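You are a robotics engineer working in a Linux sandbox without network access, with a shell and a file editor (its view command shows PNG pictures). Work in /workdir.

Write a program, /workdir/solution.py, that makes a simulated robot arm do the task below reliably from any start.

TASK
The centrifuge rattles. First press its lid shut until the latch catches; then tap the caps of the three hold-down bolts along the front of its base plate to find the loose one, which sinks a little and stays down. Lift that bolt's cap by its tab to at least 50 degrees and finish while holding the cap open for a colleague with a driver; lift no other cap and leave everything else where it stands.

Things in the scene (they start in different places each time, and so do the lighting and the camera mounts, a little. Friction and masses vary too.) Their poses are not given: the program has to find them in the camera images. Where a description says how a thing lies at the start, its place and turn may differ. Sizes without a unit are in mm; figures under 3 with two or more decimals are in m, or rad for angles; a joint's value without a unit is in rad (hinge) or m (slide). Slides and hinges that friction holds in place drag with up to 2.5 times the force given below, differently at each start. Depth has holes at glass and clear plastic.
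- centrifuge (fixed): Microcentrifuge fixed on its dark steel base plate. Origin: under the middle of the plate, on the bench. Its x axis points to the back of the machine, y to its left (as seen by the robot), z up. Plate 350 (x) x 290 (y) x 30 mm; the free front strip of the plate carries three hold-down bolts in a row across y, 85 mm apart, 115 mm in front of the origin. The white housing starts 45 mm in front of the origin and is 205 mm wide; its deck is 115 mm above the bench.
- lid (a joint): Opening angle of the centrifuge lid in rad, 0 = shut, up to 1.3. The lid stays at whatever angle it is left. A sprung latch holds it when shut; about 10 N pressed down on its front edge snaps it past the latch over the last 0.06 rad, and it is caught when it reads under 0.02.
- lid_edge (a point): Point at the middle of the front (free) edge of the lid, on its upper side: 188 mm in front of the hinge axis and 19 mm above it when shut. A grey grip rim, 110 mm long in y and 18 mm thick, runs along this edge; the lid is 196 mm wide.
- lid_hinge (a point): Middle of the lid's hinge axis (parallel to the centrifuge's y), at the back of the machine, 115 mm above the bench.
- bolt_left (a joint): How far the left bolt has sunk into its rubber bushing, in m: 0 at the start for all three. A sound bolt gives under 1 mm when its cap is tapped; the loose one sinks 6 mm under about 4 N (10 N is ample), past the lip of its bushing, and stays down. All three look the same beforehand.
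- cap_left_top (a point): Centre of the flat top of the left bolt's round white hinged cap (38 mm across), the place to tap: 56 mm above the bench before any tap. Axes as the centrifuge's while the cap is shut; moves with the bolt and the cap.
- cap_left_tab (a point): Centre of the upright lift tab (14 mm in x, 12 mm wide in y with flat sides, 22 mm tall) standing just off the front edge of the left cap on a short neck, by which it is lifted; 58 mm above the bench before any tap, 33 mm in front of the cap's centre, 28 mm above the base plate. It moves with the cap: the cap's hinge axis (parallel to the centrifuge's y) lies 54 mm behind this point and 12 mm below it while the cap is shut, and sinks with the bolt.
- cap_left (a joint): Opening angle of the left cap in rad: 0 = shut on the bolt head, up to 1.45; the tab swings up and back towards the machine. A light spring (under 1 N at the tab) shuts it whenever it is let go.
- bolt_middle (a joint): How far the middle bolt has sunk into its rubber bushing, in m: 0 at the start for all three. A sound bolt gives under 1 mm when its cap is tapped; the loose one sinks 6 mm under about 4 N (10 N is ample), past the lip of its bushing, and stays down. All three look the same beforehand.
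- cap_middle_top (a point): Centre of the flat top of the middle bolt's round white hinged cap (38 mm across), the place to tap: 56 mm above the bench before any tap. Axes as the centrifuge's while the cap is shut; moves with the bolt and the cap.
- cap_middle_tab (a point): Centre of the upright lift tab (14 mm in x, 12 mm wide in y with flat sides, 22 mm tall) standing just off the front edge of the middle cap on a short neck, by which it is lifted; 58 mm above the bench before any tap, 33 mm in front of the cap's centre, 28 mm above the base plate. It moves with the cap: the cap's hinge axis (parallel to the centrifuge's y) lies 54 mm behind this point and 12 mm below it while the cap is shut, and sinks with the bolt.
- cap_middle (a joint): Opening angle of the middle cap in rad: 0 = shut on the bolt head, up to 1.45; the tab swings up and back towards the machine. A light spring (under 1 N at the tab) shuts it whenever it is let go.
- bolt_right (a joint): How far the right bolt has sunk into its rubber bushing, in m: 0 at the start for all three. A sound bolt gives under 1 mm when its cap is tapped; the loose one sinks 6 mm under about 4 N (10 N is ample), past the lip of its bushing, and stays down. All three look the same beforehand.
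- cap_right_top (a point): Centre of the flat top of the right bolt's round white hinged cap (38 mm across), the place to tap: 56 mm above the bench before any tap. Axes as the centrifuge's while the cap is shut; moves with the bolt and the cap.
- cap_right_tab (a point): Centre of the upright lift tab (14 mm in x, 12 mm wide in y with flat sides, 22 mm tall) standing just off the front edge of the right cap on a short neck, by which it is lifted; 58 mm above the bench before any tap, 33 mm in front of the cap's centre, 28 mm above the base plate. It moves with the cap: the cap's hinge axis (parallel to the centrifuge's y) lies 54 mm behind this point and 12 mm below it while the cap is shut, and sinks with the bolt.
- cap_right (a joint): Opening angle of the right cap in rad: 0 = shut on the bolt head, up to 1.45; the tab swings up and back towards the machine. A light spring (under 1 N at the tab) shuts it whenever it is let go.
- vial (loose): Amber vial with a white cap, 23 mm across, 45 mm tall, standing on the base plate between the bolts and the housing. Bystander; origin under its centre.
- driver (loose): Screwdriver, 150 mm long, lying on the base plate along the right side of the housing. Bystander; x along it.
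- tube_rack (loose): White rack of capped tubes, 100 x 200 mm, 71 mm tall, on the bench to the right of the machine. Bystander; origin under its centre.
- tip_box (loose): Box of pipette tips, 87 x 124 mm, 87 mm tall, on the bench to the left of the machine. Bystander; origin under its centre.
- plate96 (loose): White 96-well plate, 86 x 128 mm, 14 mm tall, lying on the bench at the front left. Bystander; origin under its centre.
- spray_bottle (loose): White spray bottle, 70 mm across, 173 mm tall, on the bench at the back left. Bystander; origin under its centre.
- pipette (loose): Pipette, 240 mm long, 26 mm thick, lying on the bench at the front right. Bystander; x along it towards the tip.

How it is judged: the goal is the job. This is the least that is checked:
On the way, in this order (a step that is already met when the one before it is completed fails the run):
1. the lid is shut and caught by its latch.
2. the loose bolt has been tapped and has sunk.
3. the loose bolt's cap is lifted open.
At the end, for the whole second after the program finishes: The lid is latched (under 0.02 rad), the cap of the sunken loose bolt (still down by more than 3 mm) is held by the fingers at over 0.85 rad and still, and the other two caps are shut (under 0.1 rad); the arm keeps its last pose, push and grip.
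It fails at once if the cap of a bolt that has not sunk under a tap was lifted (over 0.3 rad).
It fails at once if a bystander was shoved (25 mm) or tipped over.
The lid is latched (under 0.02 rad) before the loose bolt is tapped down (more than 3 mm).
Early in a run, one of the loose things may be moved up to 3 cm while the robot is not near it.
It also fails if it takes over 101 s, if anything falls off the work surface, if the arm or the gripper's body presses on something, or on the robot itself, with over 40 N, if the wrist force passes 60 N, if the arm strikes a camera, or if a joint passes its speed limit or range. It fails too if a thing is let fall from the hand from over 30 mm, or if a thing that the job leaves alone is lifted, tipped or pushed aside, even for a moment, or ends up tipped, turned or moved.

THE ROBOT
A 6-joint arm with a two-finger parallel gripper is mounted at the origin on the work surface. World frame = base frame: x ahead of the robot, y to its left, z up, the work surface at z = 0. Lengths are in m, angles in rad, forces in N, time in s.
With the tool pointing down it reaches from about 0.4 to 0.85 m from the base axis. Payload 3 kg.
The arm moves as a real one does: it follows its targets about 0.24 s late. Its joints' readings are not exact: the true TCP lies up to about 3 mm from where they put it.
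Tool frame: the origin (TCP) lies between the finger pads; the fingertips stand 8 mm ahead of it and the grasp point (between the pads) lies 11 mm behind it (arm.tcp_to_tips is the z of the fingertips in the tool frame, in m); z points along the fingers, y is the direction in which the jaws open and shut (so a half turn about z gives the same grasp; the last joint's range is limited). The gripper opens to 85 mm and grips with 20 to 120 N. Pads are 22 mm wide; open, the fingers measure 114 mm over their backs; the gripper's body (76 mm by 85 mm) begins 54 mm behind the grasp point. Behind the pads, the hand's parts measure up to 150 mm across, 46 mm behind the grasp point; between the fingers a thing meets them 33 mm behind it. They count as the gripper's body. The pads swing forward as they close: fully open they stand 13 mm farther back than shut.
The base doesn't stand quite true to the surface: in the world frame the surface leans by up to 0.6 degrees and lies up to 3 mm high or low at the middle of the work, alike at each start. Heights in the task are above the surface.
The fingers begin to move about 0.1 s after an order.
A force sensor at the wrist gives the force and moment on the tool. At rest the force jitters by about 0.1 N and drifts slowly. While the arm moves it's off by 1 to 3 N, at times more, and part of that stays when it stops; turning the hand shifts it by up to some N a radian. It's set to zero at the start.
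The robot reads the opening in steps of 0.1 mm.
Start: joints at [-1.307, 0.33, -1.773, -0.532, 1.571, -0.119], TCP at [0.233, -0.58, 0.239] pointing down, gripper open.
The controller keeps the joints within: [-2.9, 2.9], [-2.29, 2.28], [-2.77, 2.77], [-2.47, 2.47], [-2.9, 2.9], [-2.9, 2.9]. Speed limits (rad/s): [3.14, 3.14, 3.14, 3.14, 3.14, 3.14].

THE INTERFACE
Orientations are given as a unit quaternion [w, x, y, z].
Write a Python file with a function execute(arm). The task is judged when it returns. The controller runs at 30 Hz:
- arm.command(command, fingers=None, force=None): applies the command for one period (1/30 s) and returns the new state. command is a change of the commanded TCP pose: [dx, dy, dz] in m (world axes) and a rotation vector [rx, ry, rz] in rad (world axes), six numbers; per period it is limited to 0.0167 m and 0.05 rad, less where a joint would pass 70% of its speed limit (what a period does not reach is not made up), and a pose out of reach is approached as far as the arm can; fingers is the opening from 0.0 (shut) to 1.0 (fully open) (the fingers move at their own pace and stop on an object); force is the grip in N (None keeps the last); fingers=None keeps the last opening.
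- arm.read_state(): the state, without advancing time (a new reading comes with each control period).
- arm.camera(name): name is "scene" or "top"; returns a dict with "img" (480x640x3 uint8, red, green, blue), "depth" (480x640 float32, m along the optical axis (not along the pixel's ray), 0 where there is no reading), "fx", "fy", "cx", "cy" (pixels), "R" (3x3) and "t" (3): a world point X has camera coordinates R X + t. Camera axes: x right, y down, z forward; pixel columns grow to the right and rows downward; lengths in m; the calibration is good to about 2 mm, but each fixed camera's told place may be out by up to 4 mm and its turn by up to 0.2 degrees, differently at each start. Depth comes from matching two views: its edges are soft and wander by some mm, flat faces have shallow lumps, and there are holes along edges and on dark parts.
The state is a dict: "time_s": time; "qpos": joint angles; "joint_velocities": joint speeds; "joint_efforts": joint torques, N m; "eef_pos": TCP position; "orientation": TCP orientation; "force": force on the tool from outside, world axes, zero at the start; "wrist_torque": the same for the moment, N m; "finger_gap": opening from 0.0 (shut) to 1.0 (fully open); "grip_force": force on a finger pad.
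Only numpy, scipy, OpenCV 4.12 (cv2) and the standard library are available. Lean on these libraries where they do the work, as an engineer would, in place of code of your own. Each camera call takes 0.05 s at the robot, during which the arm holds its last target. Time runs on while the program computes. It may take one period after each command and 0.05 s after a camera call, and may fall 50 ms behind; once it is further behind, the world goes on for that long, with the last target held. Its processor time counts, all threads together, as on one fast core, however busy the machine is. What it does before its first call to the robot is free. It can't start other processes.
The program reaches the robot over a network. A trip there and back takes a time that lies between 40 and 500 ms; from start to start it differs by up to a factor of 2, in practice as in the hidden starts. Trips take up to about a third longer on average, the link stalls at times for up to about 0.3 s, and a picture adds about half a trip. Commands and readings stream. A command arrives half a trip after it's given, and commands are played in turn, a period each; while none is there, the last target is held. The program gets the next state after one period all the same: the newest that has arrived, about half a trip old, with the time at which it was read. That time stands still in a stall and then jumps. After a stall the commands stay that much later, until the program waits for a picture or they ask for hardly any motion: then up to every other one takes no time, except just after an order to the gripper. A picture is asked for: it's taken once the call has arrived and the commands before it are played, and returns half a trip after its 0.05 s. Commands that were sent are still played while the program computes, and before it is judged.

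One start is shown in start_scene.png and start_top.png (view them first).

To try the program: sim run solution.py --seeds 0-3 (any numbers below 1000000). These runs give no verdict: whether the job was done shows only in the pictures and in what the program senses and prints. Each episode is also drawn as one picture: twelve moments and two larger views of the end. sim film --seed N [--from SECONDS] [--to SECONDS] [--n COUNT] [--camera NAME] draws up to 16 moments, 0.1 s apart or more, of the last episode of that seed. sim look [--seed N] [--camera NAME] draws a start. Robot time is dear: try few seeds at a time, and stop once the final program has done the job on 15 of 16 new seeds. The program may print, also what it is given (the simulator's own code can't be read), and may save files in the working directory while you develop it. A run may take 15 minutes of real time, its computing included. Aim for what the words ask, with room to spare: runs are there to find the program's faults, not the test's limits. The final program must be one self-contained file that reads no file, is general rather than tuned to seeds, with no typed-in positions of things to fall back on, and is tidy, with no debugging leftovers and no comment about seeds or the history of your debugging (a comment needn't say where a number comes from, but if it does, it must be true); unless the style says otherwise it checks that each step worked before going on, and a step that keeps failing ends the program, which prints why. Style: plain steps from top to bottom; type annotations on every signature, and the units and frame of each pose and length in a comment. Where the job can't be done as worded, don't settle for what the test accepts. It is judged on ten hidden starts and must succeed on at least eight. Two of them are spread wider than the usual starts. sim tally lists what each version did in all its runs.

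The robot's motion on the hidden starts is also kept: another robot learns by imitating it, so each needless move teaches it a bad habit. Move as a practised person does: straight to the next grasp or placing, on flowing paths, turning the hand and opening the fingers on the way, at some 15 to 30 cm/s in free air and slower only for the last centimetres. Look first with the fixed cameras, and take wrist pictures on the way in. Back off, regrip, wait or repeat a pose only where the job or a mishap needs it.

View /workdir/start_scene.png

View /workdir/start_top.png

```bash
cd /workdir; ls -la; sim --help; sim run --help; sim look --help; sim film --help; nproc; python3 -c "import matplotlib; print(1)"
```

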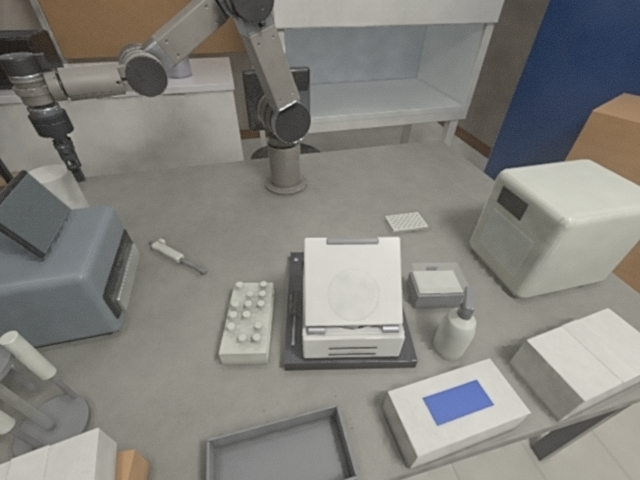

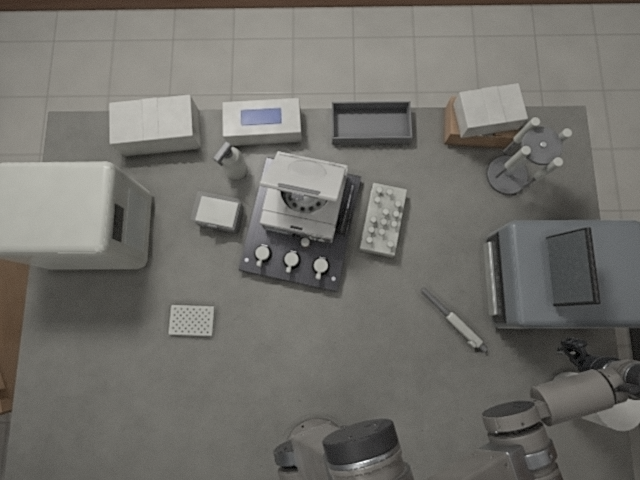

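```text
total 768
drwxr-xr-x  3 agent agent   4096 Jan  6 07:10 .
drwxr-xr-x 23 root  root    4096 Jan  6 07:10 ..
drwxr-xr-x  2 agent agent   4096 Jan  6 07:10 pics
-rw-r--r--  1 agent agent 386992 Jan  1  1970 start_scene.png
-rw-r--r--  1 agent agent 382520 Jan  1  1970 start_top.png
usage: sim [-h] {run,look,film,tally} ...

positional arguments:
  {run,look,film,tally}

options:
  -h, --help            show this help message and exit
usage: sim run [-h] [--seeds SEEDS] [--film] program

positional arguments:
  program

options:
  -h, --help     show this help message and exit
  --seeds SEEDS
  --film
usage: sim look [-h] [--seed SEED] [--camera CAMERA]

options:
  -h, --help       show this help message and exit
  --seed SEED
  --camera CAMERA
usage: sim film [-h] [--seed SEED] [--from START] [--to STOP] [--n N]
                [--camera CAMERA]

options:
  -h, --help       show this help message and exit
  --seed SEED
  --from START
  --to STOP
  --n N
  --camera CAMERA
4
Traceback (most recent call last):
  File "<string>", line 1, in <module>
    import matplotlib; print(1)
    ^^^^^^^^^^^^^^^^^
ModuleNotFoundError: No module named 'matplotlib'
```

```bash
cd /workdir; mkdir -p data; cat > cap.py <<'E'
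import numpy as np, pickle, time, os
def execute(arm):
    s=arm.read_state(); print(s); print([a for a in dir(arm) if not a.startswith('_')], arm.tcp_to_tips)
    d={'s':s}
    for n in ['top','scene']:
        d[n]=arm.camera(n); print(arm.read_state()['time_s'])
    d['top2']=arm.camera('top')
    k=len(os.listdir('/workdir/data'))
    pickle.dump(d,open('/workdir/data/c%d_%d.pkl'%(k,os.getpid()),'wb'))
    print(k,{k:v for k,v in d['top'].items() if k not in('img','depth')})
E
sim run cap.py --seeds 0-5; ls data pics
```

```text
seed 0: ran (2.23 s)
  peaks (forces smoothed over 0.04 s; joint_speed as a share of its limit): {'wrist_N': 0.03, 'joint_speed': 0.0}
  printed:
    {'time_s': 0.0, 'qpos': array([-1.30690725,  0.33038279, -1.7732774 , -0.53167027,  1.57080177,
           -0.11900722]), 'joint_velocities': array([ 0.00022048, -0.00020448, -0.00017877, -0.00055787, -0.00044992,
           -0.00023074]), 'joint_efforts': array([-1.93334073e-01, -4.90831102e+01,  2.30857825e+01, -5.64563244e+00,
           -9.63178160e-03,  1.56713220e-03]), 'eef_pos': array([ 0.23343312, -0.57952348,  0.23873161]), 'orientation': array([-3.92409481e-04,  8.28736419e-01, -5.59638805e-01, -4.49654724e-04]), 'force': array([0., 0., 0.]), 'wrist_torque': array([-9.10613558e-05, -1.28126237e-03,  7.75048931e-04]), 'grip_force': 0.0, 'finger_gap': 1.000117096018735}
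    ['IKError', 'camera', 'command', 'read_state', 'tcp_to_tips'] 0.008
    0.2167
    0.5583
    0 {'fx': 452.36066514026345, 'fy': 452.36066514026345, 'cx': 321.1167009981092, 'cy': 236.87979243862665, 'R': array([[-0.00586867, -0.99995933, -0.00684807],
           [-0.98208023,  0.0070535 , -0.18833127],
           [ 0.18837191,  0.0056201 , -0.98208169]]), 't': array([-0.01915485,  0.57291102,  1.20867577])}
seed 1: ran (2.76 s)
  peaks (forces smoothed over 0.04 s; joint_speed as a share of its limit): {'wrist_N': 0.03, 'joint_speed': 0.0}
  printed:
    {'time_s': 0.0, 'qpos': array([-1.3069039 ,  0.33038586, -1.77328208, -0.5316736 ,  1.57080272,
           -0.11899835]), 'joint_velocities': array([-2.33384385e-04,  1.15462443e-04, -8.19652848e-05, -3.12029564e-04,
            8.13049910e-04,  3.41933446e-04]), 'joint_efforts': array([-1.92488277e-01, -4.90882248e+01,  2.30877129e+01, -5.64505322e+00,
           -5.32179616e-03,  3.63909976e-03]), 'eef_pos': array([ 0.23343496, -0.57952153,  0.23872812]), 'orientation': array([-3.94207742e-04,  8.28734874e-01, -5.59641090e-01, -4.51015893e-04]), 'force': array([0., 0., 0.]), 'wrist_torque': array([0.01485056, 0.0098998 , 0.00559585]), 'grip_force': 0.0, 'finger_gap': 1.000117096018735}
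    ['IKError', 'camera', 'command', 'read_state', 'tcp_to_tips'] 0.008
    0.3333
    0.7333
    3 {'fx': 452.36066514026345, 'fy': 452.36066514026345, 'cx': 321.1167009981092, 'cy': 236.87979243862665, 'R': array([[-0.01986726, -0.99972933, -0.01210643],
           [-0.98033804,  0.02185675, -0.19611121],
           [ 0.19632274,  0.0079722 , -0.98050692]]), 't': array([0.00194127, 0.57233062, 1.22919814])}
seed 2: ran (2.53 s)
  peaks (forces smoothed over 0.04 s; joint_speed as a share of its limit): {'wrist_N': 0.03, 'joint_speed': 0.0}
  printed:
    {'time_s': 0.0, 'qpos': array([-1.30689938,  0.33038597, -1.77327992, -0.53167058,  1.57079907,
           -0.11899566]), 'joint_velocities': array([-3.15231123e-04, -2.94317308e-04,  8.95869762e-04, -4.79080957e-05,
            4.95027591e-04, -7.13347079e-04]), 'joint_efforts': array([-1.93320061e-01, -4.90916628e+01,  2.30856300e+01, -5.64571020e+00,
           -9.27787397e-03, -2.80251561e-03]), 'eef_pos': array([ 0.23343685, -0.57952083,  0.23872843]), 'orientation': array([-3.93147839e-04,  8.28735384e-01, -5.59640334e-01, -4.52582245e-04]), 'force': array([0., 0., 0.]), 'wrist_torque': array([-0.00022797,  0.00215746,  0.00162693]), 'grip_force': 0.0, 'finger_gap': 1.000117096018735}
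    ['IKError', 'camera', 'command', 'read_state', 'tcp_to_tips'] 0.008
    0.3083
    0.7
    2 {'fx': 452.36066514026345, 'fy': 452.36066514026345, 'cx': 321.1167009981092, 'cy': 236.87979243862665, 'R': array([[ 0.01466181, -0.99969925,  0.019658  ],
           [-0.98147778, -0.01814477, -0.1907148 ],
           [ 0.19101413, -0.01649767, -0.98144864]]), 't': array([-0.03327672,  0.57520687,  1.23326584])}
seed 3: ran (2.8 s)
  peaks (forces smoothed over 0.04 s; joint_speed as a share of its limit): {'wrist_N': 0.03, 'joint_speed': 0.0}
  printed:
    {'time_s': 0.0, 'qpos': array([-1.30690264,  0.33038537, -1.77328327, -0.53167096,  1.57080723,
           -0.11900011]), 'joint_velocities': array([-4.23318788e-04,  3.27694008e-04,  5.50326051e-04,  8.27412644e-05,
           -3.23213641e-05, -5.59217614e-04]), 'joint_efforts': array([-1.96584487e-01, -4.90974390e+01,  2.30847514e+01, -5.64133444e+00,
           -7.43736137e-03, -5.52319238e-04]), 'eef_pos': array([ 0.23343638, -0.57952   ,  0.23872721]), 'orientation': array([-3.97009642e-04,  8.28735719e-01, -5.59639836e-01, -4.50806114e-04]), 'force': array([0., 0., 0.]), 'wrist_torque': array([-0.01169102,  0.00183114,  0.00891236]), 'grip_force': 0.0, 'finger_gap': 1.000117096018735}
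    ['IKError', 'camera', 'command', 'read_state', 'tcp_to_tips'] 0.008
    0.3583
    0.8
    1 {'fx': 452.36066514026345, 'fy': 452.36066514026345, 'cx': 321.1167009981092, 'cy': 236.87979243862665, 'R': array([[ 0.02307046, -0.99960066, -0.01631765],
           [-0.98652976, -0.02011872, -0.16234   ],
           [ 0.16194688,  0.0198431 , -0.98659995]]), 't': array([-0.00574574,  0.552327  ,  1.24910683])}
seed 4: ran (2.32 s)
  peaks (forces smoothed over 0.04 s; joint_speed as a share of its limit): {'wrist_N': 0.03, 'joint_speed': 0.0}
  printed:
    {'time_s': 0.0, 'qpos': array([-1.30690311,  0.330386  , -1.77328087, -0.53166827,  1.57080342,
           -0.11900034]), 'joint_velocities': array([-1.79452158e-04,  1.55183118e-04,  2.91814667e-04, -5.77678822e-04,
           -2.05592154e-04, -7.46208256e-05]), 'joint_efforts': array([-1.94000260e-01, -4.90946890e+01,  2.30847339e+01, -5.64416348e+00,
           -1.27659666e-02, -2.12732811e-03]), 'eef_pos': array([ 0.23343538, -0.57952061,  0.23872741]), 'orientation': array([-3.95867074e-04,  8.28735652e-01, -5.59639936e-01, -4.52399659e-04]), 'force': array([0., 0., 0.]), 'wrist_torque': array([ 0.0020739 , -0.00387887,  0.01815124]), 'grip_force': 0.0, 'finger_gap': 1.000117096018735}
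    ['IKError', 'camera', 'command', 'read_state', 'tcp_to_tips'] 0.008
    0.2667
    0.6083
    5 {'fx': 452.36066514026345, 'fy': 452.36066514026345, 'cx': 321.1167009981092, 'cy': 236.87979243862665, 'R': array([[ 0.01311321, -0.99967795, -0.02172663],
           [-0.98019829, -0.00855805, -0.19783342],
           [ 0.19758377,  0.02389064, -0.97999484]]), 't': array([-0.00869335,  0.57527589,  1.23269343])}
seed 5: ran (2.73 s)
  peaks (forces smoothed over 0.04 s; joint_speed as a share of its limit): {'wrist_N': 0.03, 'joint_speed': 0.0}
  printed:
    {'time_s': 0.0, 'qpos': array([-1.30690238,  0.33038244, -1.77328174, -0.53167607,  1.57080406,
           -0.11900456]), 'joint_velocities': array([ 7.06244116e-05,  6.92440988e-04,  1.58520052e-04, -8.70511388e-04,
            2.99618219e-04, -2.41063315e-04]), 'joint_efforts': array([-1.93614464e-01, -4.91018375e+01,  2.30808273e+01, -5.64236580e+00,
           -1.38127887e-02,  1.82284263e-03]), 'eef_pos': array([ 0.23343633, -0.57952186,  0.23873098]), 'orientation': array([-3.92679532e-04,  8.28737036e-01, -5.59637892e-01, -4.48224717e-04]), 'force': array([0., 0., 0.]), 'wrist_torque': array([-0.01746858, -0.00614389, -0.00149031]), 'grip_force': 0.0, 'finger_gap': 1.000117096018735}
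    ['IKError', 'camera', 'command', 'read_state', 'tcp_to_tips'] 0.008
    0.4333
    0.8833
    4 {'fx': 452.36066514026345, 'fy': 452.36066514026345, 'cx': 321.1167009981092, 'cy': 236.87979243862665, 'R': array([[-0.01469793, -0.99986204,  0.00773797],
           [-0.98283862,  0.01302365, -0.18400713],
           [ 0.18388097, -0.0103097 , -0.98289445]]), 't': array([-0.01309345,  0.56403951,  1.22605121])}
6 run
data:
c0_868.pkl
c1_870.pkl
c2_869.pkl
c3_871.pkl
c4_1475.pkl
c5_1472.pkl

pics:
```

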